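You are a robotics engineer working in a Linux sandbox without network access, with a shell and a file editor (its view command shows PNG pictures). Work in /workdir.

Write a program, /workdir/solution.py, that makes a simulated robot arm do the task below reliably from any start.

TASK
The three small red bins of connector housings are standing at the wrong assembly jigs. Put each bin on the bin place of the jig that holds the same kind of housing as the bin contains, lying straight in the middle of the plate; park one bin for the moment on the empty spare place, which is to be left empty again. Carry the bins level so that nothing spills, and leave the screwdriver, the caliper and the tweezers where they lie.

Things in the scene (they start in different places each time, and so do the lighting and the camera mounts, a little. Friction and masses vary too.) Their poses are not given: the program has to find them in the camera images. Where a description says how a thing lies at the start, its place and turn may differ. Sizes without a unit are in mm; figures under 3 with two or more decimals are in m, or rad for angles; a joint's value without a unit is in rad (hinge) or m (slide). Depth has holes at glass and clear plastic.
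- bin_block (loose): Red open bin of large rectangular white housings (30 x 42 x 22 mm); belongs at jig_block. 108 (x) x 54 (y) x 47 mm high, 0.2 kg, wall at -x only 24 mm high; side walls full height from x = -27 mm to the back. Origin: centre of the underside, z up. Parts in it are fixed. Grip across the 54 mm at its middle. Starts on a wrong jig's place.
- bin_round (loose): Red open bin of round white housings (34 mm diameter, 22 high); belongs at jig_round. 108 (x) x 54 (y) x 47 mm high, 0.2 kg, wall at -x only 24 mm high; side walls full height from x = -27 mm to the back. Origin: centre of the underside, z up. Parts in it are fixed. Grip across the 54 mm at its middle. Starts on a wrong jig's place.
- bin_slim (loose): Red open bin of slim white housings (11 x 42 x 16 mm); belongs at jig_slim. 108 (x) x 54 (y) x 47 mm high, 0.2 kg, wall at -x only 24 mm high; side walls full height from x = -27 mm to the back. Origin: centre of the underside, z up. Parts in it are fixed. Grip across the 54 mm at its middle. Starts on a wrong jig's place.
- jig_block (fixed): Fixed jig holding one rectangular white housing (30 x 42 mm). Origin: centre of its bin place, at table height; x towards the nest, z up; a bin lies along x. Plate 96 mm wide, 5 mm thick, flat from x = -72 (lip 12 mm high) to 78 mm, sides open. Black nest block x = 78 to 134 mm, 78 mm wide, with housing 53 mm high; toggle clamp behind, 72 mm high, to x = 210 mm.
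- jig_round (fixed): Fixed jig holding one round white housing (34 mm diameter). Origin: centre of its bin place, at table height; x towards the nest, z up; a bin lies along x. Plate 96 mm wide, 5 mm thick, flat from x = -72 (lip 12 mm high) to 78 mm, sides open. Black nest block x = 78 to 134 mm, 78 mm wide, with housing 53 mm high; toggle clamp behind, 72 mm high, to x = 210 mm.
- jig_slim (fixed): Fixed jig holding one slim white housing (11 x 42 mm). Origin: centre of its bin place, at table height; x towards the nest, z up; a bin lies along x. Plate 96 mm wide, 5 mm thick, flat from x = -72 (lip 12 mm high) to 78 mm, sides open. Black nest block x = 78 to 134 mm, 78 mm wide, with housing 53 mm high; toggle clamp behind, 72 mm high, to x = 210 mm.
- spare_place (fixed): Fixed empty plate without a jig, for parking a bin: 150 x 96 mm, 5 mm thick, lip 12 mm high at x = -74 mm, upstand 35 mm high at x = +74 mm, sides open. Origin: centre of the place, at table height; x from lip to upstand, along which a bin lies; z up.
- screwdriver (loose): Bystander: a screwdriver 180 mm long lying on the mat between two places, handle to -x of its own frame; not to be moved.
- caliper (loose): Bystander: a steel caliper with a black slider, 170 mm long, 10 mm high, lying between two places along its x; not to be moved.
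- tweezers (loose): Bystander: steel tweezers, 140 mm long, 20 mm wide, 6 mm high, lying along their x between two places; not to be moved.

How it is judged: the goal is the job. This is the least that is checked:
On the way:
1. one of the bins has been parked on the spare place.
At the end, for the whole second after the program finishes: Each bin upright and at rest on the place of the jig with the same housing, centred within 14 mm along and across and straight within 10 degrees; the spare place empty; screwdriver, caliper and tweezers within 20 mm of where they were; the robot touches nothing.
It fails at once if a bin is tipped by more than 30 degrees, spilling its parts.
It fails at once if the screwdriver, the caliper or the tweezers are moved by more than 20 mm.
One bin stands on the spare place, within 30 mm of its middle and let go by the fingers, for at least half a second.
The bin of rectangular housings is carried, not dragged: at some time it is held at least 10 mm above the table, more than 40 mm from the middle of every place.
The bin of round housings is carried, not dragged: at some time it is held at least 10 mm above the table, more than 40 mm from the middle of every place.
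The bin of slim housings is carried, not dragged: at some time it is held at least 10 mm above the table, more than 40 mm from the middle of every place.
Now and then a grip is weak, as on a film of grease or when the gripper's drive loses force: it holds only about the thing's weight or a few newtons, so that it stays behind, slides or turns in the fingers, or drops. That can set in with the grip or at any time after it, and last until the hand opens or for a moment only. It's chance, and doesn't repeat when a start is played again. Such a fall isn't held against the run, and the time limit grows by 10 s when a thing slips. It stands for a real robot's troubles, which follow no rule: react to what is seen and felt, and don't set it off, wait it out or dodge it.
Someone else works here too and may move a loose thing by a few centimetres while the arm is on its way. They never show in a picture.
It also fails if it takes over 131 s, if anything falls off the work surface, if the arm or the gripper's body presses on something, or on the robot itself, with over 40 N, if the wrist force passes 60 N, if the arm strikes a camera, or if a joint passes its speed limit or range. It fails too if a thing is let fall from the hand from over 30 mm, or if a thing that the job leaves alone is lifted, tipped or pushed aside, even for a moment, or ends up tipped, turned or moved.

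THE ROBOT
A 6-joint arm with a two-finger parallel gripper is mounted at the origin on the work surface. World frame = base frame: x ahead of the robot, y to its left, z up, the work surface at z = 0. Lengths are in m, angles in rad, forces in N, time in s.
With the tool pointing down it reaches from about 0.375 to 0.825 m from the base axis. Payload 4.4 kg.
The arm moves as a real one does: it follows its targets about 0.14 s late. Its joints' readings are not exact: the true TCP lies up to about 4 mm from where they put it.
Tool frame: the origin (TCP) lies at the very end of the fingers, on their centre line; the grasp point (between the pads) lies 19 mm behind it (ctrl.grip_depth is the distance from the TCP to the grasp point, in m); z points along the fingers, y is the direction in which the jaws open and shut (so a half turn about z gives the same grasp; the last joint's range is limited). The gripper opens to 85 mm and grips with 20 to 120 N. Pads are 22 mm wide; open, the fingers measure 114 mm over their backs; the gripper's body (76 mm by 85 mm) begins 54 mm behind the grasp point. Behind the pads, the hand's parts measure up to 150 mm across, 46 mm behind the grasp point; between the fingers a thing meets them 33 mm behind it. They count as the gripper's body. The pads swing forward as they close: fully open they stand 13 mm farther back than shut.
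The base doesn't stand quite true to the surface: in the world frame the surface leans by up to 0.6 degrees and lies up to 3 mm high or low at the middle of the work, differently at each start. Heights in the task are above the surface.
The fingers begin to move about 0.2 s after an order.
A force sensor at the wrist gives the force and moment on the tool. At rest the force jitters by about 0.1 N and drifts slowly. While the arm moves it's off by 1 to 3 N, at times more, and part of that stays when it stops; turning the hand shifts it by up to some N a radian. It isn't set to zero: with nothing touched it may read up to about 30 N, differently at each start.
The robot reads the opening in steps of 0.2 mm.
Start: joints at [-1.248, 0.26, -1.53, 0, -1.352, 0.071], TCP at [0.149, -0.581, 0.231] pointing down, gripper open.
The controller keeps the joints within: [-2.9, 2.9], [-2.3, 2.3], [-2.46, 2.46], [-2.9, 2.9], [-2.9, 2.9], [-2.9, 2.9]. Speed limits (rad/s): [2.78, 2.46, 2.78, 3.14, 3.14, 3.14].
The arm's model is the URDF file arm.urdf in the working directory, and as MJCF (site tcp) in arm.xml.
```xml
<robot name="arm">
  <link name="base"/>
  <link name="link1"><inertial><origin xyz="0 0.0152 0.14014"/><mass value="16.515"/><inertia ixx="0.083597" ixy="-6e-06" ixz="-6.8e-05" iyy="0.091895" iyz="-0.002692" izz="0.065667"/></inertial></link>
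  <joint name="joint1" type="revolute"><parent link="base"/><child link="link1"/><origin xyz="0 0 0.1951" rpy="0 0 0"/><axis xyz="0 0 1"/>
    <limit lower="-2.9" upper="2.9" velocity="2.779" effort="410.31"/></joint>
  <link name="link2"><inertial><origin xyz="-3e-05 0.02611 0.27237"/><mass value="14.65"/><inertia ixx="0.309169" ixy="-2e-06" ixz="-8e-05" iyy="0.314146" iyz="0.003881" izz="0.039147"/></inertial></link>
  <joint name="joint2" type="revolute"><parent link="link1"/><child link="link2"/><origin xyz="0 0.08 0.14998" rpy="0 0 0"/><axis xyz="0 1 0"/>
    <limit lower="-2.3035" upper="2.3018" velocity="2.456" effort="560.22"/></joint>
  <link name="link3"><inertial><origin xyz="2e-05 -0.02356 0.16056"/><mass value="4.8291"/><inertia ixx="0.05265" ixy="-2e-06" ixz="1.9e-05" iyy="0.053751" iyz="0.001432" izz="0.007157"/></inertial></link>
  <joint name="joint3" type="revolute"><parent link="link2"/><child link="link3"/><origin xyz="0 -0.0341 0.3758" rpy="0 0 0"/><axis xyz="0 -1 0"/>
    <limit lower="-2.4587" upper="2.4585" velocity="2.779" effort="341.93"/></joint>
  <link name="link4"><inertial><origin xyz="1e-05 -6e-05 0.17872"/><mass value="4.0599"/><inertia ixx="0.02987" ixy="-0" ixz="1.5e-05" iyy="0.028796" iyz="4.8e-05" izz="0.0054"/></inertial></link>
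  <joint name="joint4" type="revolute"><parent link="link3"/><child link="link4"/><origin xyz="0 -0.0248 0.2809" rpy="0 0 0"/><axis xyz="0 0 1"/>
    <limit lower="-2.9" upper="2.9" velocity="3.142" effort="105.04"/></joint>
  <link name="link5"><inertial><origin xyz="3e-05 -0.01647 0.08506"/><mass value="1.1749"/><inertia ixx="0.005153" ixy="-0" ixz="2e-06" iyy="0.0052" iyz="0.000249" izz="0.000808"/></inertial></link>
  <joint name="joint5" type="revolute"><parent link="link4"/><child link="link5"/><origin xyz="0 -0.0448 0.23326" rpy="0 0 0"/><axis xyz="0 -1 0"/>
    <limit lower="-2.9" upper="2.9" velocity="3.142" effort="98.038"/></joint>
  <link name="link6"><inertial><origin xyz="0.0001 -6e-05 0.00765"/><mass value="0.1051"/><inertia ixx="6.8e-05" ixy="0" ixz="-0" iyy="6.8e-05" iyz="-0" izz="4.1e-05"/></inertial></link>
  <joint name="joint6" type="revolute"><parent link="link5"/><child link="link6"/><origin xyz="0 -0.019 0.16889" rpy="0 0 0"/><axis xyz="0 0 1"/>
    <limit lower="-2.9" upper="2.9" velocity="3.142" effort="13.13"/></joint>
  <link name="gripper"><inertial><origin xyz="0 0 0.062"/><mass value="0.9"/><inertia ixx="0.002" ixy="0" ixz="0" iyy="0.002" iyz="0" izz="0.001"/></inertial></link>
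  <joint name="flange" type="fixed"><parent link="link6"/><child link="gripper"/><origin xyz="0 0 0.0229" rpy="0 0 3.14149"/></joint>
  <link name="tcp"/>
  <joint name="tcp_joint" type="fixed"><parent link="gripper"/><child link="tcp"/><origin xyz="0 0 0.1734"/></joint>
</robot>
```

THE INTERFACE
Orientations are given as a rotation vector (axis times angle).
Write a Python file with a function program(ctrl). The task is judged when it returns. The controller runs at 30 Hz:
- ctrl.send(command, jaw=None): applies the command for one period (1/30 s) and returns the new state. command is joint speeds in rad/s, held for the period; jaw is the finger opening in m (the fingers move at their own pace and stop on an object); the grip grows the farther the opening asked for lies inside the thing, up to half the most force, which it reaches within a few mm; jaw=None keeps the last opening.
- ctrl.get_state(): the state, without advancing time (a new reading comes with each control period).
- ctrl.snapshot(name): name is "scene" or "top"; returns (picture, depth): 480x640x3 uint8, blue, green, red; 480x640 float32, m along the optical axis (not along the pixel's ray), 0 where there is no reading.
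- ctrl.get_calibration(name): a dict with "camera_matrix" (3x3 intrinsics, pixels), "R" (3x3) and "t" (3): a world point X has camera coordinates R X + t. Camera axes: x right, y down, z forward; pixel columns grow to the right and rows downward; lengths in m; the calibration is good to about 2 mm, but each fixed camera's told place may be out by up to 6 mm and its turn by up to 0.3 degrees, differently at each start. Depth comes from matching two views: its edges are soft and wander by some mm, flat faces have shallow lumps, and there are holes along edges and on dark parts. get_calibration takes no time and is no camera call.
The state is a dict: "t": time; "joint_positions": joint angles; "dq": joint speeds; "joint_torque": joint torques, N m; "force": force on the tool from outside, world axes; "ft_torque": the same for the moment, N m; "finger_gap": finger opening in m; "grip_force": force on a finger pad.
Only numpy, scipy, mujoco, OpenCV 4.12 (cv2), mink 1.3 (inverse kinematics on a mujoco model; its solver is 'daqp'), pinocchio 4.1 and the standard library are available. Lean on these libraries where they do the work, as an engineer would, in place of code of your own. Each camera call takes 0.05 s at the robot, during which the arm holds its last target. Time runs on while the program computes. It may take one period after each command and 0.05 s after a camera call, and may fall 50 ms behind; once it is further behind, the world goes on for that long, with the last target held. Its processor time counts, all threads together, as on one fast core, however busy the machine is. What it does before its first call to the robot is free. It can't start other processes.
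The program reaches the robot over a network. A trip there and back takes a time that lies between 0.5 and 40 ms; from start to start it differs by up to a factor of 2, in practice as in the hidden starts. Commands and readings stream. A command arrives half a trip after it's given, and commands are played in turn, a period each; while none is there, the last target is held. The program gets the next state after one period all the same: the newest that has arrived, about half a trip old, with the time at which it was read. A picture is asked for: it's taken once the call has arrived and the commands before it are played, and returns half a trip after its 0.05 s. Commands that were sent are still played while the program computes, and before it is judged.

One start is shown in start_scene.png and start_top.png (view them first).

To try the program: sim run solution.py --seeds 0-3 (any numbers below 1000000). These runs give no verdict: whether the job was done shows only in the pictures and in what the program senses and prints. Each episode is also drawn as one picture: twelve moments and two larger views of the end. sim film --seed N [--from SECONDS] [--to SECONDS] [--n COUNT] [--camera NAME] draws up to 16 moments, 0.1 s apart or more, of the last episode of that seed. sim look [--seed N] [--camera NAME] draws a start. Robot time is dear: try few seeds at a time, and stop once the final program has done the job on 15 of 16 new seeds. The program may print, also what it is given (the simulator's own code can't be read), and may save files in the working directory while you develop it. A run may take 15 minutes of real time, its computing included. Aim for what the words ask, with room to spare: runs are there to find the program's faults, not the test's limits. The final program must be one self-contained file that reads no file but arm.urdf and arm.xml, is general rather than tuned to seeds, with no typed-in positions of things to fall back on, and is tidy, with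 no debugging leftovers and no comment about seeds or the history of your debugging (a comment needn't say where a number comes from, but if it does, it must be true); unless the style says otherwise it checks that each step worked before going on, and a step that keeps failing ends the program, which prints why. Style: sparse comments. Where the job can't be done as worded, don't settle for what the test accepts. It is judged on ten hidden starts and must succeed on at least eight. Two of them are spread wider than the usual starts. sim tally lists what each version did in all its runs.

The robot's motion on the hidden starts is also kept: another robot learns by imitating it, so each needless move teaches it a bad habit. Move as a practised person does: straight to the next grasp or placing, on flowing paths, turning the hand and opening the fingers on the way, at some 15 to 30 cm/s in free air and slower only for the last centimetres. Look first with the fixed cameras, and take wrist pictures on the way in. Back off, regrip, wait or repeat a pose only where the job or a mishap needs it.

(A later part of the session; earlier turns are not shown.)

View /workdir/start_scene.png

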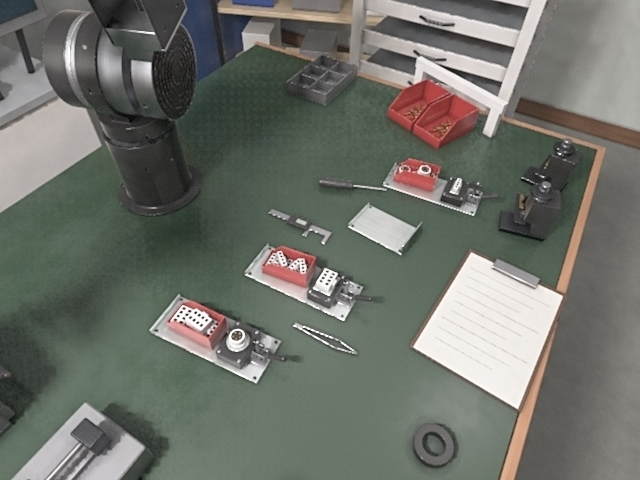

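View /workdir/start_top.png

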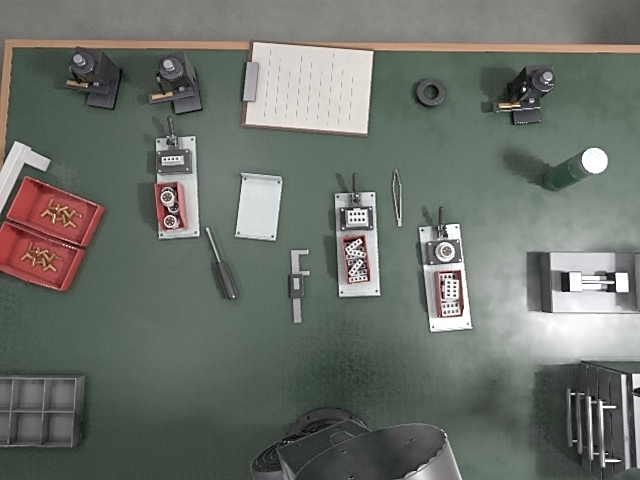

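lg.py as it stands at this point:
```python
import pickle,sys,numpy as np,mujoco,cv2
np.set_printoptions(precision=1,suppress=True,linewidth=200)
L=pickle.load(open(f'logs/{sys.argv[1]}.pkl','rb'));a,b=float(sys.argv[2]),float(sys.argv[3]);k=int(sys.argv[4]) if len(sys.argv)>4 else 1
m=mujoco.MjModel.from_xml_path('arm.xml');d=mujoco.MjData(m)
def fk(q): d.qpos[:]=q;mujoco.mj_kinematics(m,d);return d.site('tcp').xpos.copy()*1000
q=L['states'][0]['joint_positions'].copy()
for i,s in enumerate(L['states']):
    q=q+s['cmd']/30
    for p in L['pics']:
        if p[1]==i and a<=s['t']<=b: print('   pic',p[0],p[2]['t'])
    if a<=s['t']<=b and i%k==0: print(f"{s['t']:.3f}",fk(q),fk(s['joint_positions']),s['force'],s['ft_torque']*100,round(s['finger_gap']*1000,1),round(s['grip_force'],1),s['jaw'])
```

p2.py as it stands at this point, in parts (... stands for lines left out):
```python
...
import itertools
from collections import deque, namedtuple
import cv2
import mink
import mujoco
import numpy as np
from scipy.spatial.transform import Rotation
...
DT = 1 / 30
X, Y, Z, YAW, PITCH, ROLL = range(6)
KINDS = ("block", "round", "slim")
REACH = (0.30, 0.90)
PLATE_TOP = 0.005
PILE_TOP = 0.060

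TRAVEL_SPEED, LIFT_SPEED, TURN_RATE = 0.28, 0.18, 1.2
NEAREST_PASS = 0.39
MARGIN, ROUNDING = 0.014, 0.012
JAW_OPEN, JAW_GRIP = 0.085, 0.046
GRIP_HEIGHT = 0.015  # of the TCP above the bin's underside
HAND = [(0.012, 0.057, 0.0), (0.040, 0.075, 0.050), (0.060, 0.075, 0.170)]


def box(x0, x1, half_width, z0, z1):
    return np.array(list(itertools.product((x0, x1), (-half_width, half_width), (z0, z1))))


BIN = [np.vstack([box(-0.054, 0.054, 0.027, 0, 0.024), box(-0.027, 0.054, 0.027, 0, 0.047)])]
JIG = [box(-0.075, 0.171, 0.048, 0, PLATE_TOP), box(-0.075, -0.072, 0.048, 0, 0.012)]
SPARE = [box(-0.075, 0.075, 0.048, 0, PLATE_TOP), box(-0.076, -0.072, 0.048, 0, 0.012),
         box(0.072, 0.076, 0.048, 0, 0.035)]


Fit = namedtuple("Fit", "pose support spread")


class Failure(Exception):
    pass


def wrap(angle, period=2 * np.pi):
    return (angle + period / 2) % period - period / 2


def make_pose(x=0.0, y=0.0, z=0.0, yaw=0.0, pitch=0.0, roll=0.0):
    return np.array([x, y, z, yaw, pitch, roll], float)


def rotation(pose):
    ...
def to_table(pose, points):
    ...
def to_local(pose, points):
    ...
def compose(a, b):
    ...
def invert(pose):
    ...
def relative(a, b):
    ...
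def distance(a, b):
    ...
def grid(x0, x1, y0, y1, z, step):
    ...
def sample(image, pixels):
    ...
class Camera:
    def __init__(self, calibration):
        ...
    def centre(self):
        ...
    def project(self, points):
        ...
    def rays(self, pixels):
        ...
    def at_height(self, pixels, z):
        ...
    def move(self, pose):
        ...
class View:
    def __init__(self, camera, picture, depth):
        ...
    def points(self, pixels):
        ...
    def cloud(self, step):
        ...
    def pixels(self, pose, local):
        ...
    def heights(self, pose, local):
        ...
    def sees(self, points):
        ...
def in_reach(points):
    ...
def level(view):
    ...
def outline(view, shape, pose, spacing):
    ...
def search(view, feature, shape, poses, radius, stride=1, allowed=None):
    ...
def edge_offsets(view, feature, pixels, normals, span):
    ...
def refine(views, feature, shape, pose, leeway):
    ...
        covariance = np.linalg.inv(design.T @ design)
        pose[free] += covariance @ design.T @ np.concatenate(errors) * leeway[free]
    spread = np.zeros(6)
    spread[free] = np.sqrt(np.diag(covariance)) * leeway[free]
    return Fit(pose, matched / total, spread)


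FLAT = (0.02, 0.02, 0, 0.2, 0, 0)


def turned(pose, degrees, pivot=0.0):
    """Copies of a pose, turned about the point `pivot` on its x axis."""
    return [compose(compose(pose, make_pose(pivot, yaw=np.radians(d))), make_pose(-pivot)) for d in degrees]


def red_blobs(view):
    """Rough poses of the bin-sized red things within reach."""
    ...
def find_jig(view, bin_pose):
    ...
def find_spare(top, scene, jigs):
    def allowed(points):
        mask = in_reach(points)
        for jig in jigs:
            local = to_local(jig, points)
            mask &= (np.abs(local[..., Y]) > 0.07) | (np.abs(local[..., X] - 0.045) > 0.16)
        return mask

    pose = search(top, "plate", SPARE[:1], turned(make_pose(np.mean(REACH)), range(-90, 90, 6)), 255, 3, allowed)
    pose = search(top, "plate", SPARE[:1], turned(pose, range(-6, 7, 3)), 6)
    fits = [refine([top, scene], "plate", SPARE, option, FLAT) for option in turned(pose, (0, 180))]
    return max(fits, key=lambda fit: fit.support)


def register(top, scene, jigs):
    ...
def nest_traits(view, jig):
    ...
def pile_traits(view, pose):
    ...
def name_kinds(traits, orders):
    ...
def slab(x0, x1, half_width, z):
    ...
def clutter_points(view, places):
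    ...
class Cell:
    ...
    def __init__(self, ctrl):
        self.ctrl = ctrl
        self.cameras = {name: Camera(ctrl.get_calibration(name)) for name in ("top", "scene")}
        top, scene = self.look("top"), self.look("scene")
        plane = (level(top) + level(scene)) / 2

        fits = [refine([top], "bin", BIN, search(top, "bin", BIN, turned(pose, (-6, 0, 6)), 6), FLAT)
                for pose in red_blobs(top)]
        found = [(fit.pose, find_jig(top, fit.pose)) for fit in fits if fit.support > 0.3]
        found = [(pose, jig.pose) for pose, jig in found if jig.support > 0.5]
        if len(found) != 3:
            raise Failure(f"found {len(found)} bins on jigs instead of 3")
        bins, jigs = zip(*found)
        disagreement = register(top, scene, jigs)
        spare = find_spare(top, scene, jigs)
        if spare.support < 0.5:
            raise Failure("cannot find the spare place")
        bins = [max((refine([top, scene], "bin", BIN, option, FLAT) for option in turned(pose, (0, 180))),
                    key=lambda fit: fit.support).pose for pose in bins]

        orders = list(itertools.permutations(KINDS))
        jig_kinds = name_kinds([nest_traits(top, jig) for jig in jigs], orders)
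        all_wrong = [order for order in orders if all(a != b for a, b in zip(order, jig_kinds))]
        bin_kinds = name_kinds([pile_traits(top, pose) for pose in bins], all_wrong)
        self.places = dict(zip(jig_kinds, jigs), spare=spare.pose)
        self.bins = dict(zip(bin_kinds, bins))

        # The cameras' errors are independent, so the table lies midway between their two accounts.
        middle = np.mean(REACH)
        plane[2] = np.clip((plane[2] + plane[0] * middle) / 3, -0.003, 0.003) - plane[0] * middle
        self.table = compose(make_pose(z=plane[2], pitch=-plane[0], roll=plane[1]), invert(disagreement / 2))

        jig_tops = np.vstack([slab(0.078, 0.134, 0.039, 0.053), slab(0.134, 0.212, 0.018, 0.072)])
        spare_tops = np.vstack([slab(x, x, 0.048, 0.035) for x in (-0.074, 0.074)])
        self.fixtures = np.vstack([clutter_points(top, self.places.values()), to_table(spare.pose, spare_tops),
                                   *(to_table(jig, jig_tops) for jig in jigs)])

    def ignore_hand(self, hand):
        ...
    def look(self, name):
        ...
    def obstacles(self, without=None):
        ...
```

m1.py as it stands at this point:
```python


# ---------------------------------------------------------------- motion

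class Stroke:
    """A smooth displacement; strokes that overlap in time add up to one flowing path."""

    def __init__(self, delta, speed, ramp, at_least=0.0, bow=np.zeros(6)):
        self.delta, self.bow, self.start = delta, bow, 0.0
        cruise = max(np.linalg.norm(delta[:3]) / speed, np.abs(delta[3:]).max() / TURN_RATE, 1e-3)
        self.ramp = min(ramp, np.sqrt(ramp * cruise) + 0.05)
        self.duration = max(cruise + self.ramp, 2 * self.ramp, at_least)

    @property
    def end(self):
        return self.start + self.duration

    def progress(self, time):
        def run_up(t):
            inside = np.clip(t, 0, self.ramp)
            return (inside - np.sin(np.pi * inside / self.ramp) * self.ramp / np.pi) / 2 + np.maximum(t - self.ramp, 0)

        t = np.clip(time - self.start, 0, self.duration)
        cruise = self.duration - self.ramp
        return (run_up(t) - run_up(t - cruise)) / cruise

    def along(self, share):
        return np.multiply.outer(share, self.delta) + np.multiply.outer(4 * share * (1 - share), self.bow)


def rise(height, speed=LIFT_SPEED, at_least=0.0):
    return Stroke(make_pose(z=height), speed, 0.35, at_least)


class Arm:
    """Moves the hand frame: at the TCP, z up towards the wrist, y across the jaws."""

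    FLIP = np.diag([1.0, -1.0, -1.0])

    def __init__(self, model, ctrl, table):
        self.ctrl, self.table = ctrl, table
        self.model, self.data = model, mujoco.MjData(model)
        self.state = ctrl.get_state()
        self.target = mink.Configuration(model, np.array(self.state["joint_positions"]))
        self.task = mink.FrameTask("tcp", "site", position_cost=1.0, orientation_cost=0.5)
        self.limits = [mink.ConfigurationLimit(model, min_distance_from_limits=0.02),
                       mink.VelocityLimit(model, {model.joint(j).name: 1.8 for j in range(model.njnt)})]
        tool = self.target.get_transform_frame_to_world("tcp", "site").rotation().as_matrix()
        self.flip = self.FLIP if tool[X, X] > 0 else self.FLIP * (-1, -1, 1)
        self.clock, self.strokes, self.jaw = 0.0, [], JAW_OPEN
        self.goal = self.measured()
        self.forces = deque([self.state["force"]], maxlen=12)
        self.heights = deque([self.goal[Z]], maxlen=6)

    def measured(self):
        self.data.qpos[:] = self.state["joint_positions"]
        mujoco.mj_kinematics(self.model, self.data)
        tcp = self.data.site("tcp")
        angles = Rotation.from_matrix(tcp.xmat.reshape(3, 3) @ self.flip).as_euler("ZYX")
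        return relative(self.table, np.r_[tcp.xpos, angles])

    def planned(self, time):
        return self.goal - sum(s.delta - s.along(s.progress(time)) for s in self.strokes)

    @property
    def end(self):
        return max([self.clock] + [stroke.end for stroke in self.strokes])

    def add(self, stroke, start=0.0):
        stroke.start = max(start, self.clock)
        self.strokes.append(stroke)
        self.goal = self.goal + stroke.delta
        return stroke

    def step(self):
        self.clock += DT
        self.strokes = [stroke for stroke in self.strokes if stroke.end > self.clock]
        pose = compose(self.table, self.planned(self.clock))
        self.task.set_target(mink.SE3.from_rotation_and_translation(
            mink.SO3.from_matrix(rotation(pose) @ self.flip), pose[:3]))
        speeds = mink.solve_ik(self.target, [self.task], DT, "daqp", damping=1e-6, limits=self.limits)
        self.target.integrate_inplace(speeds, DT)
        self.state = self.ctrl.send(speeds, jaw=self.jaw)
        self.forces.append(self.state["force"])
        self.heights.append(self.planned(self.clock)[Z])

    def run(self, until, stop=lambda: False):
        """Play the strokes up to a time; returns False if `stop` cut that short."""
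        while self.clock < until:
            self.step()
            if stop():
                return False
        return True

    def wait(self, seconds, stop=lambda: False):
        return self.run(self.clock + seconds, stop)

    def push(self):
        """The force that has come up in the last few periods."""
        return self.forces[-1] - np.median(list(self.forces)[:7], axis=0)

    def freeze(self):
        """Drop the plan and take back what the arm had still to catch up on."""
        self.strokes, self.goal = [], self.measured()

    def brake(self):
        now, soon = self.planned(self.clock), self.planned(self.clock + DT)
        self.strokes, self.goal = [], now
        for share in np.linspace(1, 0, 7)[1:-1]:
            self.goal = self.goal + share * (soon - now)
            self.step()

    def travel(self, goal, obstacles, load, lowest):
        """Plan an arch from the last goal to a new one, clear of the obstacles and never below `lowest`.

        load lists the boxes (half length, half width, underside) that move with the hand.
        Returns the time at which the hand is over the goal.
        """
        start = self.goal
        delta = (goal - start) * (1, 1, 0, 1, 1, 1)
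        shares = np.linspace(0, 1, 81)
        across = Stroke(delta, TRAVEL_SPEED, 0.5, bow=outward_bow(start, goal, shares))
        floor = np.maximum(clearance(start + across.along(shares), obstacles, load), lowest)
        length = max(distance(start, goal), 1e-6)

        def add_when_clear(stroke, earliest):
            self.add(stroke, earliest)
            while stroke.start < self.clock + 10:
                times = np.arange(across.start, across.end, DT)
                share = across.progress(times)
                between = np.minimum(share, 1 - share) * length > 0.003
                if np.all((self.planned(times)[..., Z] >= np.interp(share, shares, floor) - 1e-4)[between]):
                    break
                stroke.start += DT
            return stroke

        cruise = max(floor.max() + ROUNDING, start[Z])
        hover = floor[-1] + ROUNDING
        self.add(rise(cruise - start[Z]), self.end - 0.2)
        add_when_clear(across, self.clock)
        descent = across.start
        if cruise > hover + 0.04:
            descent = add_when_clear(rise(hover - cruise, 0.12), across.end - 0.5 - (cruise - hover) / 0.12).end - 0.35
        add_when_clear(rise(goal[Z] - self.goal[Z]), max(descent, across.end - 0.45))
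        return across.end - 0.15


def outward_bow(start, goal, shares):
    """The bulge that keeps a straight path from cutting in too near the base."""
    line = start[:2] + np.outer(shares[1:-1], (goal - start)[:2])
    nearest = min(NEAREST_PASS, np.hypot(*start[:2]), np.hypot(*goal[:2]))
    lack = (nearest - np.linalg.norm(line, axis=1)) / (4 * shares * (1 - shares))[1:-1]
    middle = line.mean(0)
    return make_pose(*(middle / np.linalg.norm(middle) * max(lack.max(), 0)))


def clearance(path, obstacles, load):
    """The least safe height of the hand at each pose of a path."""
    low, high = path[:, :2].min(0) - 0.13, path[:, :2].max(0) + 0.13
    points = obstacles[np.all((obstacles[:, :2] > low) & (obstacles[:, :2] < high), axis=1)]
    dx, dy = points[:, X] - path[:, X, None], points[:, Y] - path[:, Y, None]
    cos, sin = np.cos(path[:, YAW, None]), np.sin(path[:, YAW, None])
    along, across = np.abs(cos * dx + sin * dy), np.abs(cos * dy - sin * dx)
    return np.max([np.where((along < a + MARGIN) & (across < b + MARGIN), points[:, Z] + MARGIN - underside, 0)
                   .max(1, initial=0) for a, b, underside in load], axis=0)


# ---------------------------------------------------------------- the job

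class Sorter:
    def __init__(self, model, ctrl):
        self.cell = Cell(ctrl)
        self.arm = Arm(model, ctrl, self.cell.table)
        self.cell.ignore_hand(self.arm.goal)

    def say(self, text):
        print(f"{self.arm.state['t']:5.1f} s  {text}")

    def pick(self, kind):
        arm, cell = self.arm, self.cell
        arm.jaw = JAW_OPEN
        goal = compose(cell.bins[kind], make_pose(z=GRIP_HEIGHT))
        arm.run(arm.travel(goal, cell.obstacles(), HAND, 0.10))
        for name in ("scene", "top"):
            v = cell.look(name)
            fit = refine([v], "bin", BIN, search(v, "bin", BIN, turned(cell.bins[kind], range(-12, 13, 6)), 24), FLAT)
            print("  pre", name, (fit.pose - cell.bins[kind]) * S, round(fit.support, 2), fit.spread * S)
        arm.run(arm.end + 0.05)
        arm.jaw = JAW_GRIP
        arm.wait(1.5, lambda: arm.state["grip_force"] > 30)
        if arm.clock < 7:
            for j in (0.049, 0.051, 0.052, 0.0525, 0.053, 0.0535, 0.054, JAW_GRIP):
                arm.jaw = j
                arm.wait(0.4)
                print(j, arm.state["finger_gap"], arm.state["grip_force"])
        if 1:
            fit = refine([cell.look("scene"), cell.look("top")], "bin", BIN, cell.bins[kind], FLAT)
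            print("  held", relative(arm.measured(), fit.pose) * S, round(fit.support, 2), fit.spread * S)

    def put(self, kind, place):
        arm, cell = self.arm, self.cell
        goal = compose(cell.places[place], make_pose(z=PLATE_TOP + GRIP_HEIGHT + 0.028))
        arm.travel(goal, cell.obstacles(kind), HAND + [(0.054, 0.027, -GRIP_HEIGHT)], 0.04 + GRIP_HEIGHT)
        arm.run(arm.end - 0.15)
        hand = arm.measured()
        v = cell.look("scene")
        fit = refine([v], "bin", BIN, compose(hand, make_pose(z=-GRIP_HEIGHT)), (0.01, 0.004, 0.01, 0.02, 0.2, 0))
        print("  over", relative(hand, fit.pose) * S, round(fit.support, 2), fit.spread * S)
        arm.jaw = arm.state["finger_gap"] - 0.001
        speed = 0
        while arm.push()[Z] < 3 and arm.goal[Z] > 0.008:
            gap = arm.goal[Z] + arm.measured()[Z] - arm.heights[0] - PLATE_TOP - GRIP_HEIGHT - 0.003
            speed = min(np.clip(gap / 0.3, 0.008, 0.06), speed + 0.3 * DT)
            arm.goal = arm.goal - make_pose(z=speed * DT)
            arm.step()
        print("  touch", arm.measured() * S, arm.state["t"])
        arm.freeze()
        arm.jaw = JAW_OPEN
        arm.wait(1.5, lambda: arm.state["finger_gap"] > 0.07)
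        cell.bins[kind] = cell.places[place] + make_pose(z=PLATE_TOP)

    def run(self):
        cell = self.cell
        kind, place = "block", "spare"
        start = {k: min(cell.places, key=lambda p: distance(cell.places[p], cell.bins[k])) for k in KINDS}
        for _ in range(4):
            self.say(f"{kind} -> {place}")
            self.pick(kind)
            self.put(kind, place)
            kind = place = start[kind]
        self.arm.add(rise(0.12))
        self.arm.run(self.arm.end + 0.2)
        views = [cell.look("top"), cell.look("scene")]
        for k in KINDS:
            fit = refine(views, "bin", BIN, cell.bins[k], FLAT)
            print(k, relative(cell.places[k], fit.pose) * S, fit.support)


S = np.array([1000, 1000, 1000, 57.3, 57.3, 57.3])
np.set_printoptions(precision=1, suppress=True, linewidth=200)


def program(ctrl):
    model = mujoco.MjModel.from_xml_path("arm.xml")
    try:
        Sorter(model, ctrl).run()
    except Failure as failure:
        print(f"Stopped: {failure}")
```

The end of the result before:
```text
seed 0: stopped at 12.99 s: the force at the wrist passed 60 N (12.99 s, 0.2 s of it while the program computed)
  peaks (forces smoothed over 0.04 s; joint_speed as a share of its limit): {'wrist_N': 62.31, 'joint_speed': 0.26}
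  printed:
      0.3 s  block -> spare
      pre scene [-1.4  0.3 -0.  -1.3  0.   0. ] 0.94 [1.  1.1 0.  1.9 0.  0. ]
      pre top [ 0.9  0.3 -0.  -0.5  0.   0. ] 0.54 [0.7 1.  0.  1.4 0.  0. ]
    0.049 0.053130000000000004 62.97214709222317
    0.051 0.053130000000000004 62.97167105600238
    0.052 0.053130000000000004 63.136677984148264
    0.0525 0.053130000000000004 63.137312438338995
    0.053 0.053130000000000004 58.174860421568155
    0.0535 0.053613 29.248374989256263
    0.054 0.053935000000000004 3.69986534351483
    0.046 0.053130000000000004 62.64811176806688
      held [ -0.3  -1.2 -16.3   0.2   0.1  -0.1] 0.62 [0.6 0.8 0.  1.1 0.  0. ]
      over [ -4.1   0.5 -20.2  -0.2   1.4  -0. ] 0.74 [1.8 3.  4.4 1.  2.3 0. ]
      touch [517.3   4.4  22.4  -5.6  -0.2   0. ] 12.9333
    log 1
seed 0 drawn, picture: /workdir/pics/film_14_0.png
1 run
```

```bash
cd /workdir; python3 lg.py 1 11.5 14
```

```text
11.500 [512.7   3.2  53.6] [517.4   5.1  75.1] [ -1.5   3.4 -14. ] [-0.8  6.1  3.4] 53.1 63.1 0.046
   pic scene 11.5667
11.600 [512.7   3.2  51.8] [510.8   4.8  55.4] [ -2.7   4.  -14. ] [ 4.3 12.4  4.3] 53.1 63.1 0.05213
11.633 [512.7   3.2  50.3] [508.9   4.6  51.1] [ -2.9   3.7 -13.5] [ 3.4 16.   3.1] 53.1 63.1 0.05213
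11.667 [512.7   3.2  48.9] [507.8   4.5  48.4] [ -3.    3.7 -13.9] [ 2.2 16.1  3.6] 53.1 63.1 0.05213
11.700 [512.7   3.2  47.5] [507.9   4.5  46.9] [ -2.8   3.8 -13.6] [ 3.9 14.7  2.8] 53.1 63.1 0.05213
11.733 [512.7   3.2  46.1] [508.7   4.5  46.4] [ -2.    3.8 -13.3] [ 3.4 11.7  2.8] 53.1 63.1 0.05213
11.767 [512.7   3.3  44.6] [509.9   4.4  46.4] [ -1.9   3.9 -12.3] [3.4 5.2 3.5] 53.1 63.1 0.05213
11.800 [512.7   3.3  43.1] [511.    4.3  46.4] [ -1.9   4.2 -12.5] [4.7 8.3 3.7] 53.1 63.1 0.05213
11.833 [512.7   3.3  41.6] [512.1   4.2  46.4] [ -2.4   3.9 -13. ] [ 3.3 10.5  3. ] 53.1 63.1 0.05213
11.867 [512.7   3.3  40.2] [513.2   4.1  46.4] [ -2.5   4.  -12.9] [ 4.2 10.5  4.2] 53.1 63.1 0.05213
11.900 [512.7   3.3  38.7] [514.3   4.   46.4] [ -1.8   3.9 -12.8] [3.1 9.7 3.2] 53.1 63.1 0.05213
11.933 [512.7   3.3  37.2] [515.3   4.   46.3] [ -1.3   4.  -12.3] [3.  7.3 3.6] 53.1 63.1 0.05213
11.967 [512.7   3.3  35.8] [516.    3.9  45.8] [ -1.7   4.1 -12.5] [3.3 7.8 2.8] 53.1 63.1 0.05213
12.000 [512.7   3.4  34.4] [516.3   3.9  44.9] [ -1.8   3.9 -12.7] [2.5 9.  3.7] 53.1 63.1 0.05213
12.033 [512.7   3.4  33.1] [516.2   3.8  43.6] [ -2.    3.8 -12.8] [ 3.8 10.3  3.4] 53.1 63.1 0.05213
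12.067 [512.7   3.4  31.9] [516.    3.7  42. ] [ -1.8   4.  -12.6] [3.4 9.4 3.1] 53.1 63.1 0.05213
12.100 [512.7   3.4  30.8] [515.5   3.7  40. ] [ -2.    4.1 -12.7] [ 4.2 11.2  3.9] 53.1 63.1 0.05213
12.133 [512.7   3.4  30. ] [514.9   3.6  38. ] [ -2.    4.1 -12.9] [ 2.9 11.1  3.1] 53.1 63.1 0.05213
12.167 [512.7   3.4  29.3] [514.3   3.6  35.8] [ -2.2   4.  -13.3] [ 3.2 11.3  4.1] 53.1 63.1 0.05213
12.200 [512.7   3.4  28.7] [513.7   3.5  33.8] [ -2.1   3.9 -12.6] [ 3.9 11.8  3.6] 53.1 63.1 0.05213
12.233 [512.7   3.4  28.3] [513.1   3.4  31.9] [ -2.2   4.2 -12.8] [ 3.4 11.9  3.9] 53.1 63.1 0.05213
12.267 [512.7   3.4  28. ] [512.6   3.4  30.3] [ -2.5   4.4 -13.1] [ 4.6 13.1  3.2] 53.1 63.1 0.05213
12.300 [512.7   3.4  27.8] [512.3   3.3  28.9] [ -2.4   4.3 -13.2] [ 5.  11.2  3.2] 53.1 63.1 0.05213
12.333 [512.7   3.4  27.5] [512.    3.3  27.9] [ -2.2   4.4 -12.8] [ 3.9 11.9  2.8] 53.1 63.1 0.05213
12.367 [512.7   3.4  27.2] [512.    3.3  27.3] [ -2.3   4.3 -13. ] [ 3.1 11.   2.8] 53.1 63.1 0.05213
12.400 [512.7   3.4  27. ] [512.    3.3  27. ] [ -2.5   4.2 -12.9] [ 3.8 11.1  3. ] 53.1 63.1 0.05213
12.433 [512.7   3.4  26.7] [512.2   3.3  26.8] [ -2.4   4.3 -12.8] [ 4.3 11.2  3.4] 53.1 63.1 0.05213
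12.467 [512.7   3.4  26.4] [512.5   3.3  26.9] [ -2.2   4.4 -12.5] [4.4 9.5 2.8] 53.1 63.1 0.05213
12.500 [512.7   3.4  26.2] [512.7   3.4  26.9] [ -1.9   4.3 -12.5] [4.9 9.5 3.7] 53.1 63.1 0.05213
12.533 [512.7   3.4  25.9] [512.9   3.4  26.9] [ -2.1   4.4 -12.6] [5.1 9.5 2.1] 53.1 63.1 0.05213
12.567 [512.7   3.4  25.6] [513.1   3.4  26.9] [ -2.    4.4 -12.7] [ 4.  10.4  3.4] 53.1 63.1 0.05213
12.600 [512.7   3.4  25.4] [513.3   3.4  26.9] [ -1.9   4.3 -12.6] [4.8 9.6 2.5] 53.1 63.1 0.05213
12.633 [512.7   3.4  25.1] [513.5   3.4  26.9] [ -2.2   4.3 -12.6] [ 4.1 11.3  3.1] 53.1 63.1 0.05213
12.667 [512.7   3.4  24.8] [513.7   3.4  26.9] [ -2.2   4.1 -12.8] [ 4.2 10.6  3.4] 53.1 63.1 0.05213
12.700 [512.7   3.4  24.6] [513.9   3.4  26.9] [ -2.1   4.1 -12.7] [ 4.4 10.8  2.7] 53.1 63.1 0.05213
12.733 [512.7   3.4  24.3] [514.1   3.5  26.9] [ -2.2   4.2 -12.7] [ 4.7 11.3  3.8] 53.1 63.1 0.05213
12.767 [512.7   3.4  24. ] [514.3   3.5  26.8] [ -2.    4.3 -12.5] [5.5 9.9 3.5] 53.1 63.1 0.05213
12.800 [512.7   3.4  23.8] [514.4   3.5  26.7] [ -2.    4.4 -12.6] [ 3.3 10.9  3.4] 53.1 63.1 0.05213
12.833 [512.7   3.5  23.5] [514.5   3.5  26.6] [ -2.    4.3 -12.5] [ 4.2 10.4  2.6] 53.1 63.1 0.05213
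12.867 [512.7   3.5  23.2] [514.5   3.5  26.3] [ -1.8   4.2 -12.4] [3.8 7.1 3. ] 53.1 63.1 0.05213
12.900 [512.7   3.5  23. ] [514.2   3.5  25.8] [ -2.    4.2 -12.7] [ 3.8 10.4  2.7] 53.1 63.1 0.05213
12.933 [512.7   3.5  22.7] [513.9   3.4  25.2] [-1.5  7.5 10.1] [ 32.4 -19.6   5.6] 53.1 66.1 0.05213
12.967 [513.9   3.4  25.2] [513.9   3.4  25.1] [-9.  11.  64.2] [ 96.7 138.9   3.7] 53.1 71.8 0.085
```

```bash
cd /workdir; python3 - <<'E'
s=open('p2.py').read(); m=open('m1.py').read()
a=s.index('TRAVEL_SPEED, LIFT');b=s.index('\n\ndef box(')
s=s[:a]+'''
TRAVEL_SPEED, LIFT_SPEED, TURN_RATE = 0.28, 0.18, 1.2
NEAREST_PASS = 0.39
MARGIN, ROUNDING = 0.014, 0.012
JAW_OPEN, JAW_GRIP = 0.085, 0.046
FINGER_THICKNESS = 0.015
GRIP_HEIGHT = 0.017  # of the TCP above the bin's underside
FIRM_GRIP, LIGHT_GRIP, GRIP_STIFFNESS = 35.0, 11.0, 55e3
BUMP, TOUCH = 15.0, 3.0
MAX_MISHAPS = 5

# Boxes that move with the hand: half length, half width, underside above the TCP.
HAND = [(0.012, 0.057, 0.0), (0.040, 0.075, 0.050), (0.060, 0.075, 0.170)]
LOAD = (0.054, 0.027, -GRIP_HEIGHT - 0.006)
'''.lstrip('\n')+s[b:]
s=s.replace('''class Failure(Exception):
    pass
''','''class Failure(Exception):
    """The job cannot go on."""


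class Mishap(Exception):
    """A step went wrong and can be tried again."""
''')
s=s.replace('''def grid(''','''def tilt(pose):
    return float(np.arccos(np.cos(pose[PITCH]) * np.cos(pose[ROLL])))


def grid(''',1)
s=s.replace('''FLAT = (0.02, 0.02, 0, 0.2, 0, 0)


''','')
s=s.replace('''Fit = namedtuple''','''# How far each coordinate of a guessed pose may be off.
FLAT = (0.02, 0.02, 0, 0.2, 0, 0)
TUMBLED = (0.02, 0.02, 0.008, 0.2, 0.15, 0.15)
HELD = (0.01, 0.004, 0.01, 0.02, 0.2, 0)

Fit = namedtuple''')
s=s.replace('''    return max(fits, key=lambda fit: fit.support)''','''    return best_of(fits)''')
s=s.replace('''def turned(''','''def best_of(fits):
    return max(fits, key=lambda fit: fit.support)


def trusted(fit):
    return fit.support > 0.42 and fit.spread[:2].max() < 0.003 and fit.spread[YAW] < 0.06


def turned(''')
s=s.replace('''        bins = [max((refine([top, scene], "bin", BIN, option, FLAT) for option in turned(pose, (0, 180))),
                    key=lambda fit: fit.support).pose for pose in bins]
''','''        for pose, jig in found:
            pose[YAW] = jig[YAW] + wrap(pose[YAW] - jig[YAW], np.pi)
        bins = [refine([top, scene], "bin", BIN, pose, FLAT).pose for pose in bins]
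''')
s=s.replace('''            raise Failure("cannot find the spare place")
''','''            raise Failure("cannot find the spare place")
        spare.pose[YAW] = wrap(spare.pose[YAW], np.pi)
''')
s+='''
    def room_beside(self, pose, kind):
        """Free width to either side of a pose, where the fingers go."""
        points = to_local(pose, self.obstacles(without=kind))
        beside = (np.abs(points[:, X]) < 0.02) & (np.abs(points[:, Y]) > 0.03) & (points[:, Z] > 0)
        return np.abs(points[beside, Y]).min(initial=1.0)

    def near(self, kind, radius):
        """A test for where a bin may have got to."""
        def allowed(points):
            spans = {k: np.linalg.norm(points[..., :2] - pose[:2], axis=-1) for k, pose in self.bins.items()}
            return (spans.pop(kind) < radius) & np.all([span > 0.045 for span in spans.values()], axis=0)
        return allowed

    def track(self, kind, views):
        """Fit a bin that stands within some centimetres of where it was."""
        guesses = turned(self.bins[kind], range(-18, 19, 9))
        return best_of([refine(views, "bin", BIN, search(view, "bin", BIN, guesses, 32, 1, self.near(kind, 0.065)), FLAT)
                        for view in views])

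    def hunt(self, kind, views):
        """Fit a bin that has fallen near where it was, and may be turned or tilted."""
        guesses = turned(self.bins[kind] * (1, 1, 0, 1, 0, 0), range(-81, 82, 9))
        starts = [search(view, "bin", BIN, guesses, 80, 2, self.near(kind, 0.18)) for view in views]
        flat = best_of([refine(views, "bin", BIN, self.settled(pose), FLAT) for pose in starts])
        free = best_of([refine(views, "bin", BIN, pose + make_pose(z=z), TUMBLED)
                        for pose in starts for z in (0.005, 0.02, 0.045)])
        return free if free.support > flat.support + 0.08 else flat

    def settled(self, pose):
        on_plate = any(np.all(np.abs(to_local(place, pose[:3])[:2]) < (0.075, 0.048)) for place in self.places.values())
        return make_pose(pose[X], pose[Y], PLATE_TOP * on_plate, pose[YAW])

    def offset(self, kind):
        return relative(self.places[kind], self.bins[kind])

    def seated(self, kind):
        offset = self.offset(kind)
        return np.abs(offset[:2]).max() < 0.009 and max(abs(offset[YAW]), tilt(offset)) < np.radians(6)

    def free_for(self, place, kind):
        others = [to_local(self.places[place], to_table(pose, slab(-0.054, 0.054, 0.027, 0)))
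                  for other, pose in self.bins.items() if other != kind]
        return not np.any(np.all(np.abs(np.vstack(others)[:, :2]) < (0.064, 0.046), axis=1))
'''
m=m[:m.index('# ---------------------------------------------------------------- the job')]
m=m.replace('''        self.heights.append(self.planned(self.clock)[Z])
''','').replace('''        self.heights = deque([self.goal[Z]], maxlen=6)
''','''        self.sink, self.sinking = 0.0, 0.0
''')
m=m.replace('''        self.clock += DT
''','''        self.clock += DT
        self.sinking += np.clip(self.sink - self.sinking, -0.2 * DT, 0.2 * DT)
        self.goal = self.goal - make_pose(z=self.sinking * DT)
''')
m=m.replace('''        self.strokes, self.goal = [], self.measured()
''','''        self.strokes, self.goal = [], self.measured()
        self.sink = self.sinking = 0.0
''')
m=m.replace('''        self.strokes, self.goal = [], now
        for share in np.linspace(1, 0, 7)''','''        self.strokes, self.goal, self.sink = [], now, 0.0
        for share in np.linspace(1, 0, 8)''')
m=m.replace('speed, 0.35, at_least)','speed, 0.4)').replace('def rise(height, speed=LIFT_SPEED, at_least=0.0)','def rise(height, speed=LIFT_SPEED)').replace(' at_least=0.0,','').replace(', at_least)',')')
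m=m.replace('.end - 0.35','.end - 0.4').replace('max(descent, across.end - 0.45))','max(descent, across.end - 0.33))')
m=m.replace('''        load lists the boxes (half length, half width, underside) that move with the hand.
''','')
m+='''# ---------------------------------------------------------------- the job

class Sorter:
    def __init__(self, model, ctrl):
        self.cell = Cell(ctrl)
        self.arm = Arm(model, ctrl, self.cell.table)
        self.cell.ignore_hand(self.arm.goal)
        self.released = {}  # where the hand left each bin that has not been seen since
        self.side_errors = []  # of released bins as the cameras see them, from the line between the jaws
        self.parked = False
        self.mishaps = dict.fromkeys(KINDS, 0)

    def say(self, text):
        print(f"{self.arm.state['t']:5.1f} s  {text}")

    def usual_grip(self):
        """A bin's pose in the hand frame."""
        return make_pose(y=np.median(self.side_errors or [0.0]), z=-GRIP_HEIGHT)

    def holding(self):
        return 0.050 < self.arm.state["finger_gap"] < 0.058

    def bumped(self):
        return np.linalg.norm(self.arm.push()) > BUMP

    def opening(self, hand, kind):
        return float(np.clip(2 * (self.cell.room_beside(hand, kind) - FINGER_THICKNESS - 0.005), 0.066, JAW_OPEN))

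    # looking

    def note(self, kind, fit):
        if not trusted(fit):
            return False
        if kind in self.released:
            error = relative(self.released.pop(kind), fit.pose)
            if np.abs(error[:2]).max() < 0.012:
                self.side_errors.append(error[Y])
        self.cell.bins[kind] = fit.pose
        return True

    def refresh(self, kinds):
        """Look again at some bins; returns those that could not be seen."""
        views = [self.cell.look("scene"), self.cell.look("top")]
        return [kind for kind in kinds
                if not any(self.note(kind, self.cell.track(kind, some)) for some in (views, views[:1], views[1:]))]

    def glance(self, kind):
        views = [self.cell.look("scene")]
        fit = self.cell.track(kind, views)
        if trusted(fit) and fit.support > 0.6:
            return self.note(kind, fit)
        views.append(self.cell.look("top"))
        return any(self.note(kind, self.cell.track(kind, some)) for some in (views, views[:1], views[1:]))

    def find_again(self, kind):
        """Look for a lost bin, swinging the arm out of the cameras' way only if it is needed."""
        arm, cell = self.arm, self.cell
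        last = cell.bins[kind]
        bearing = np.arctan2(last[Y], last[X])
        side = 1 if bearing < 0.35 else -1
        for swing, enough in ((0, 0.6), (0.5 * side, 0.45), (-0.5 * side, 0.4)):
            if swing:
                angle = np.clip(bearing + swing, -0.8, 0.9)
                arm.travel(make_pose(0.5 * np.cos(angle), 0.5 * np.sin(angle), 0.16), cell.obstacles(), HAND, 0.145)
            arm.run(arm.end + 0.15)
            views = [cell.look("scene"), cell.look("top")]
            fit = cell.hunt(kind, views)
            print("   hunt", fit.pose * S, fit.support, fit.spread * S)  #DBG
            if fit.support > enough:
                if tilt(fit.pose) > np.radians(35):
                    raise Failure(f"the {kind} bin has tipped over")
                cell.bins[kind] = fit.pose
                self.released.pop(kind, None)
                for other in set(KINDS) - {kind}:
                    self.note(other, cell.track(other, views))
                return
        raise Failure(f"cannot find the {kind} bin standing upright")

    # picking

    def grasp_pose(self, kind):
        """At the bin's middle, or as near to it as leaves room for the fingers."""
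        options = [compose(self.cell.bins[kind], invert(self.usual_grip() - make_pose(x)))
                   for x in (0, 0.015, -0.015, 0.03)]
        return max(options, key=lambda hand: min(self.cell.room_beside(hand, kind), 0.052))

    def reach(self, kind):
        """Bring the open fingers round a bin, following it if it is moved meanwhile."""
        arm, cell = self.arm, self.cell
        for _ in range(4):
            goal = self.grasp_pose(kind)
            arm.jaw = self.opening(goal, kind)
            clear = arm.run(arm.travel(goal, cell.obstacles(), HAND, 0.10), self.bumped)
            if not clear:
                break
            if not self.glance(kind):
                arm.brake()
                raise Mishap("it is not to be seen where it was")
            shift = self.grasp_pose(kind) - goal
            print("   shift", shift * S)  #DBG
            if np.hypot(*shift[:2]) < 0.008 and abs(shift[YAW]) < 0.1:
                arm.add(Stroke(shift, 0.03, 0.2))
                if arm.run(arm.end - 0.05, self.bumped):
                    return
                break
            self.say(f"the {kind} bin has been moved")
            arm.brake()
        else:
            raise Mishap("it keeps moving")
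        arm.freeze()
        raise Mishap("the hand met something on the way to it")

    def grip(self, kind):
        """Close the fingers, checking on the other bins meanwhile; returns the bin's pose in the hand."""
        arm, cell = self.arm, self.cell
        arm.jaw = JAW_GRIP
        arm.run(arm.end + DT)
        self.refresh([other for other in KINDS if other != kind])
        arm.wait(1.0, lambda: arm.state["grip_force"] > FIRM_GRIP)
        if not self.holding():
            raise Mishap("the fingers missed it")
        if arm.state["grip_force"] < FIRM_GRIP:
            raise Mishap("the grip is weak")
        grip = relative(arm.measured(), cell.bins[kind])
        return self.usual_grip() * (0, 1, 0, 0, 0, 0) + grip * (1, 0, 1, 0, 1, 0)

    # placing

    def seat(self, place, grip):
        return compose(self.cell.places[place], compose(make_pose(z=PLATE_TOP), invert(grip)))

    def keep_hold(self, kind, grip, until):
        arm = self.arm
        if arm.run(until, lambda: not self.holding() or self.bumped()):
            return
        if self.holding():
            arm.freeze()
            arm.step()
            raise Failure(f"the {kind} bin ran into something")
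        self.cell.bins[kind] = self.cell.settled(compose(arm.measured(), grip))
        arm.brake()
        raise Mishap("it slipped out of the fingers")

    def carry(self, kind, place, grip):
        """Take the bin to just above its place; returns its pose in the hand as it is seen there."""
        arm, cell = self.arm, self.cell
        above = self.seat(place, grip) + make_pose(z=0.038)
        arm.travel(above, cell.obstacles(without=kind), HAND + [LOAD], above[Z])
        arrival = arm.end
        self.keep_hold(kind, grip, arrival - 0.3)
        arm.sink = 0.045
        self.keep_hold(kind, grip, arrival)

        hand = arm.measured()
        fit = refine([cell.look("scene")], "bin", BIN, compose(hand, grip), HELD)
        print("   over", (relative(hand, fit.pose) - grip) * S, round(fit.support, 2), fit.spread * S)  #DBG
        if fit.support > 0.4 and not self.has_shifted(grip, relative(hand, fit.pose)):
            return grip
        arm.brake()
        hand, views = arm.measured(), [cell.look("scene"), cell.look("top")]
        guesses = [compose(hand, grip + make_pose(x, 0, z, 0, pitch))
                   for x, z, pitch in itertools.product((-0.012, 0, 0.012), (0, -0.016), (-0.3, 0, 0.3))]
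        fit = best_of([refine(views, "bin", BIN, guess, HELD) for guess in guesses])
        seen = relative(hand, fit.pose) * (1, 0, 1, 0, 1, 0) + make_pose(y=grip[Y])
        print("   over2", (seen - grip) * S, round(fit.support, 2), fit.spread * S)  #DBG
        if fit.support < 0.25 or not self.has_shifted(grip, seen):
            return grip
        self.say(f"the {kind} bin has shifted in the fingers")
        arm.add(Stroke(self.seat(place, seen) + make_pose(z=0.025) - arm.goal, 0.08, 0.3))
        self.keep_hold(kind, seen, arm.end - 0.1)
        return seen

    @staticmethod
    def has_shifted(grip, seen):
        return np.any(np.abs(seen - grip)[[X, Y, Z, PITCH]] > (0.007, 0.008, 0.008, 0.08))

    def set_down(self, kind, place, grip):
        """The arm is too stiff to land a clamped bin, so the grip is eased to let the bin yield on touching."""
        arm = self.arm
        seat = self.seat(place, grip)
        deadline, next_easing = arm.clock + 4, 0.0
        while arm.push()[Z] < TOUCH and arm.goal[Z] > seat[Z] - 0.008 and self.holding():
            height, force = arm.measured()[Z] - seat[Z], arm.state["grip_force"]
            light = force < 2 * LIGHT_GRIP
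            if height < 0.026 and not light and arm.clock > next_easing:
                pressing = max(arm.jaw, arm.state["finger_gap"] - 0.0002)
                arm.jaw, next_easing = pressing + (force - LIGHT_GRIP) / GRIP_STIFFNESS, arm.clock + 0.35
            arm.sink = 0.045 if arm.goal[Z] > seat[Z] + 0.011 else 0.02 * light
            if arm.clock > deadline:
                raise Failure(f"cannot ease the grip on the {kind} bin")
            arm.step()
        print("   touch", (arm.measured() - seat) * S, arm.push(), arm.state["grip_force"], arm.state["t"])  #DBG
        arm.freeze()
        self.cell.bins[kind] = self.cell.settled(compose(arm.goal, grip))
        if not self.holding():
            raise Mishap("it slipped out of the fingers")
        self.released[kind] = compose(arm.goal, grip * (1, 0, 1, 1, 1, 1))
        self.let_go(kind)
        self.parked |= place == "spare"

    def let_go(self, kind):
        arm = self.arm
        arm.jaw = self.opening(arm.goal, kind)
        if arm.wait(1.5, lambda: arm.state["finger_gap"] > 0.058):
            raise Failure("the fingers do not open")

    def withdraw(self):
        self.arm.add(rise(max(0.125 - self.arm.goal[Z], 0)))

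    # sorting

    def next_move(self):
        """The bin to move next and its place, or None when every bin is seated."""
        cell, hand = self.cell, self.arm.goal
        todo = [kind for kind in KINDS if not cell.seated(kind)]
        if not todo:
            return None
        ready = [kind for kind in todo if cell.free_for(kind, kind)]
        if ready and self.parked:
            kind = min(ready, key=lambda k: distance(hand, cell.bins[k]))
            return kind, kind

        def route_length(first):
            stops, emptied, left = [hand, cell.bins[first], cell.places["spare"]], first, set(todo) - {first}
            while left:
                emptied = min(left, key=lambda k: distance(cell.places[k], cell.bins[emptied]))
                left.remove(emptied)
                stops += [cell.bins[emptied], cell.places[emptied]]
            stops += [cell.places["spare"], cell.places[first]]
            return sum(map(distance, stops, stops[1:]))

        parkable = [kind for kind in todo if cell.free_for("spare", kind)]
        if not parkable:
            raise Failure("no place is free")
        strays = [kind for kind in parkable if min(distance(cell.bins[kind], p) for p in cell.places.values()) > 0.06]
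        return min(strays or parkable, key=route_length), "spare"

    def transfer(self, kind, place):
        self.say(f"{kind} bin to the {place} place")
        try:
            self.reach(kind)
            grip = self.grip(kind)
            if not self.cell.free_for(place, kind):
                raise Mishap("its place is not free")
            grip = self.carry(kind, place, grip)
            self.set_down(kind, place, grip)
        except Mishap as mishap:
            self.say(f"{kind} bin: {mishap}")
            self.mishaps[kind] += 1
            self.let_go(kind)
            self.withdraw()
            if self.mishaps[kind] >= MAX_MISHAPS:
                self.arm.run(self.arm.end)
                raise Failure(f"the {kind} bin went wrong {MAX_MISHAPS} times, last because {mishap}") from None
            self.find_again(kind)

    def finished(self):
        self.withdraw()
        self.arm.run(self.arm.end)
        for kind in self.refresh(KINDS):
            self.find_again(kind)
        return self.next_move() is None

    def run(self):
        for _ in range(16):
            move = self.next_move()
            if move:
                self.transfer(*move)
            elif self.finished():
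                for kind in KINDS:
                    x, y, _, yaw, _, _ = self.cell.offset(kind)
                    self.say(f"{kind} bin seated: {x * 1e3:+.1f} mm along, {y * 1e3:+.1f} mm across, "
                             f"{np.degrees(yaw):+.1f} degrees")
                print("   side", np.array(self.side_errors) * 1000)  #DBG
                return
        raise Failure("the bins do not stay on their places")


S = np.array([1000, 1000, 1000, 57.3, 57.3, 57.3])  #DBG
np.set_printoptions(precision=1, suppress=True, linewidth=200)  #DBG
def program(ctrl):
    model = mujoco.MjModel.from_xml_path("arm.xml")
    try:
        Sorter(model, ctrl).run()
    except Failure as failure:
        print(f"Stopped: {failure}")
'''
open('src.py','w').write(s+m)
E
cat src.py rec.py > dev.py; sim run dev.py --seeds 0-0
```

```text
seed 0: ran (36.34 s, 0.78 s of it while the program computed)
  peaks (forces smoothed over 0.04 s; joint_speed as a share of its limit): {'wrist_N': 31.38, 'joint_speed': 0.24}
  printed:
      0.3 s  round bin to the spare place
       shift [-0.9  1.3 -0.  -0.6  0.   0. ]
       over [-0.3  1.5 -2.7  0.   2.6  0. ] 0.73 [1.8 3.  4.5 1.  2.3 0. ]
       touch [ 0.8 -0.  -2.7  0.  -0.1 -0. ] [-2.9  0.2 31.7] 14.427906777709723 7.4333
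      7.7 s  slim bin to the slim place
      7.7 s  slim bin: the hand met something on the way to it
       hunt [537.5 254.    5.   -6.8   0.    0. ] 0.7253521126760564 [0.7 0.5 0.  1.  0.  0. ]
      8.9 s  slim bin to the slim place
       shift [ 0.5 -2.4  0.   1.6  0.   0. ]
       over [-3.9  1.9 -6.2 -0.2  0.1  0. ] 0.48 [1.6 1.4 5.7 0.8 3.4 0. ]
       touch [ 0.9 -1.3  2.2 -0.  -0.2 -0.1] [-0.6  5.5 30.6] 14.168813074647915 15.975
     16.2 s  block bin to the block place
     16.3 s  block bin: the hand met something on the way to it
       hunt [454.1 407.6   5.   -0.4   0.    0. ] 0.855072463768116 [0.6 0.6 0.  1.  0.  0. ]
     17.4 s  block bin to the block place
       shift [-1.4  0.5  0.  -0.7  0.   0. ]
       over [-0.4 -0.4 -3.1  0.1  0.5 -0. ] 0.83 [1.5 3.4 3.5 1.1 1.9 0. ]
       touch [ 1.1  0.4  0.   0.  -0.1  0.1] [-5.2  0.5 39.8] 19.527693260461092 25.0083
     25.3 s  round bin to the round place
     25.3 s  round bin: the hand met something on the way to it
       hunt [521.7   7.2   2.8  -5.5  -1.3   5.7] 0.9121621621621622 [0.7 0.7 1.2 0.8 1.6 1.3]
     26.5 s  round bin to the round place
       shift [ 0.3 -0.2  0.   0.4 -0.   0. ]
       over [-2.2  0.8 -0.5 -0.   2.7 -0. ] 0.86 [1.6 3.6 3.1 1.1 1.8 0. ]
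       touch [ 0.8  0.7 -1.8 -0.  -0.1  0.1] [-0.  -2.9  9.2] 15.364275121246465 33.5333
     34.8 s  block bin seated: +1.5 mm along, +1.1 mm across, +0.5 degrees
     34.8 s  round bin seated: +1.7 mm along, -2.7 mm across, -0.3 degrees
     34.8 s  slim bin seated: -1.6 mm along, +0.0 mm across, -0.8 degrees
       side [ 0.   1.2  0.7 -2.6]
    log 2
seed 0 drawn, picture: /workdir/pics/film_15_0.png
1 run
```

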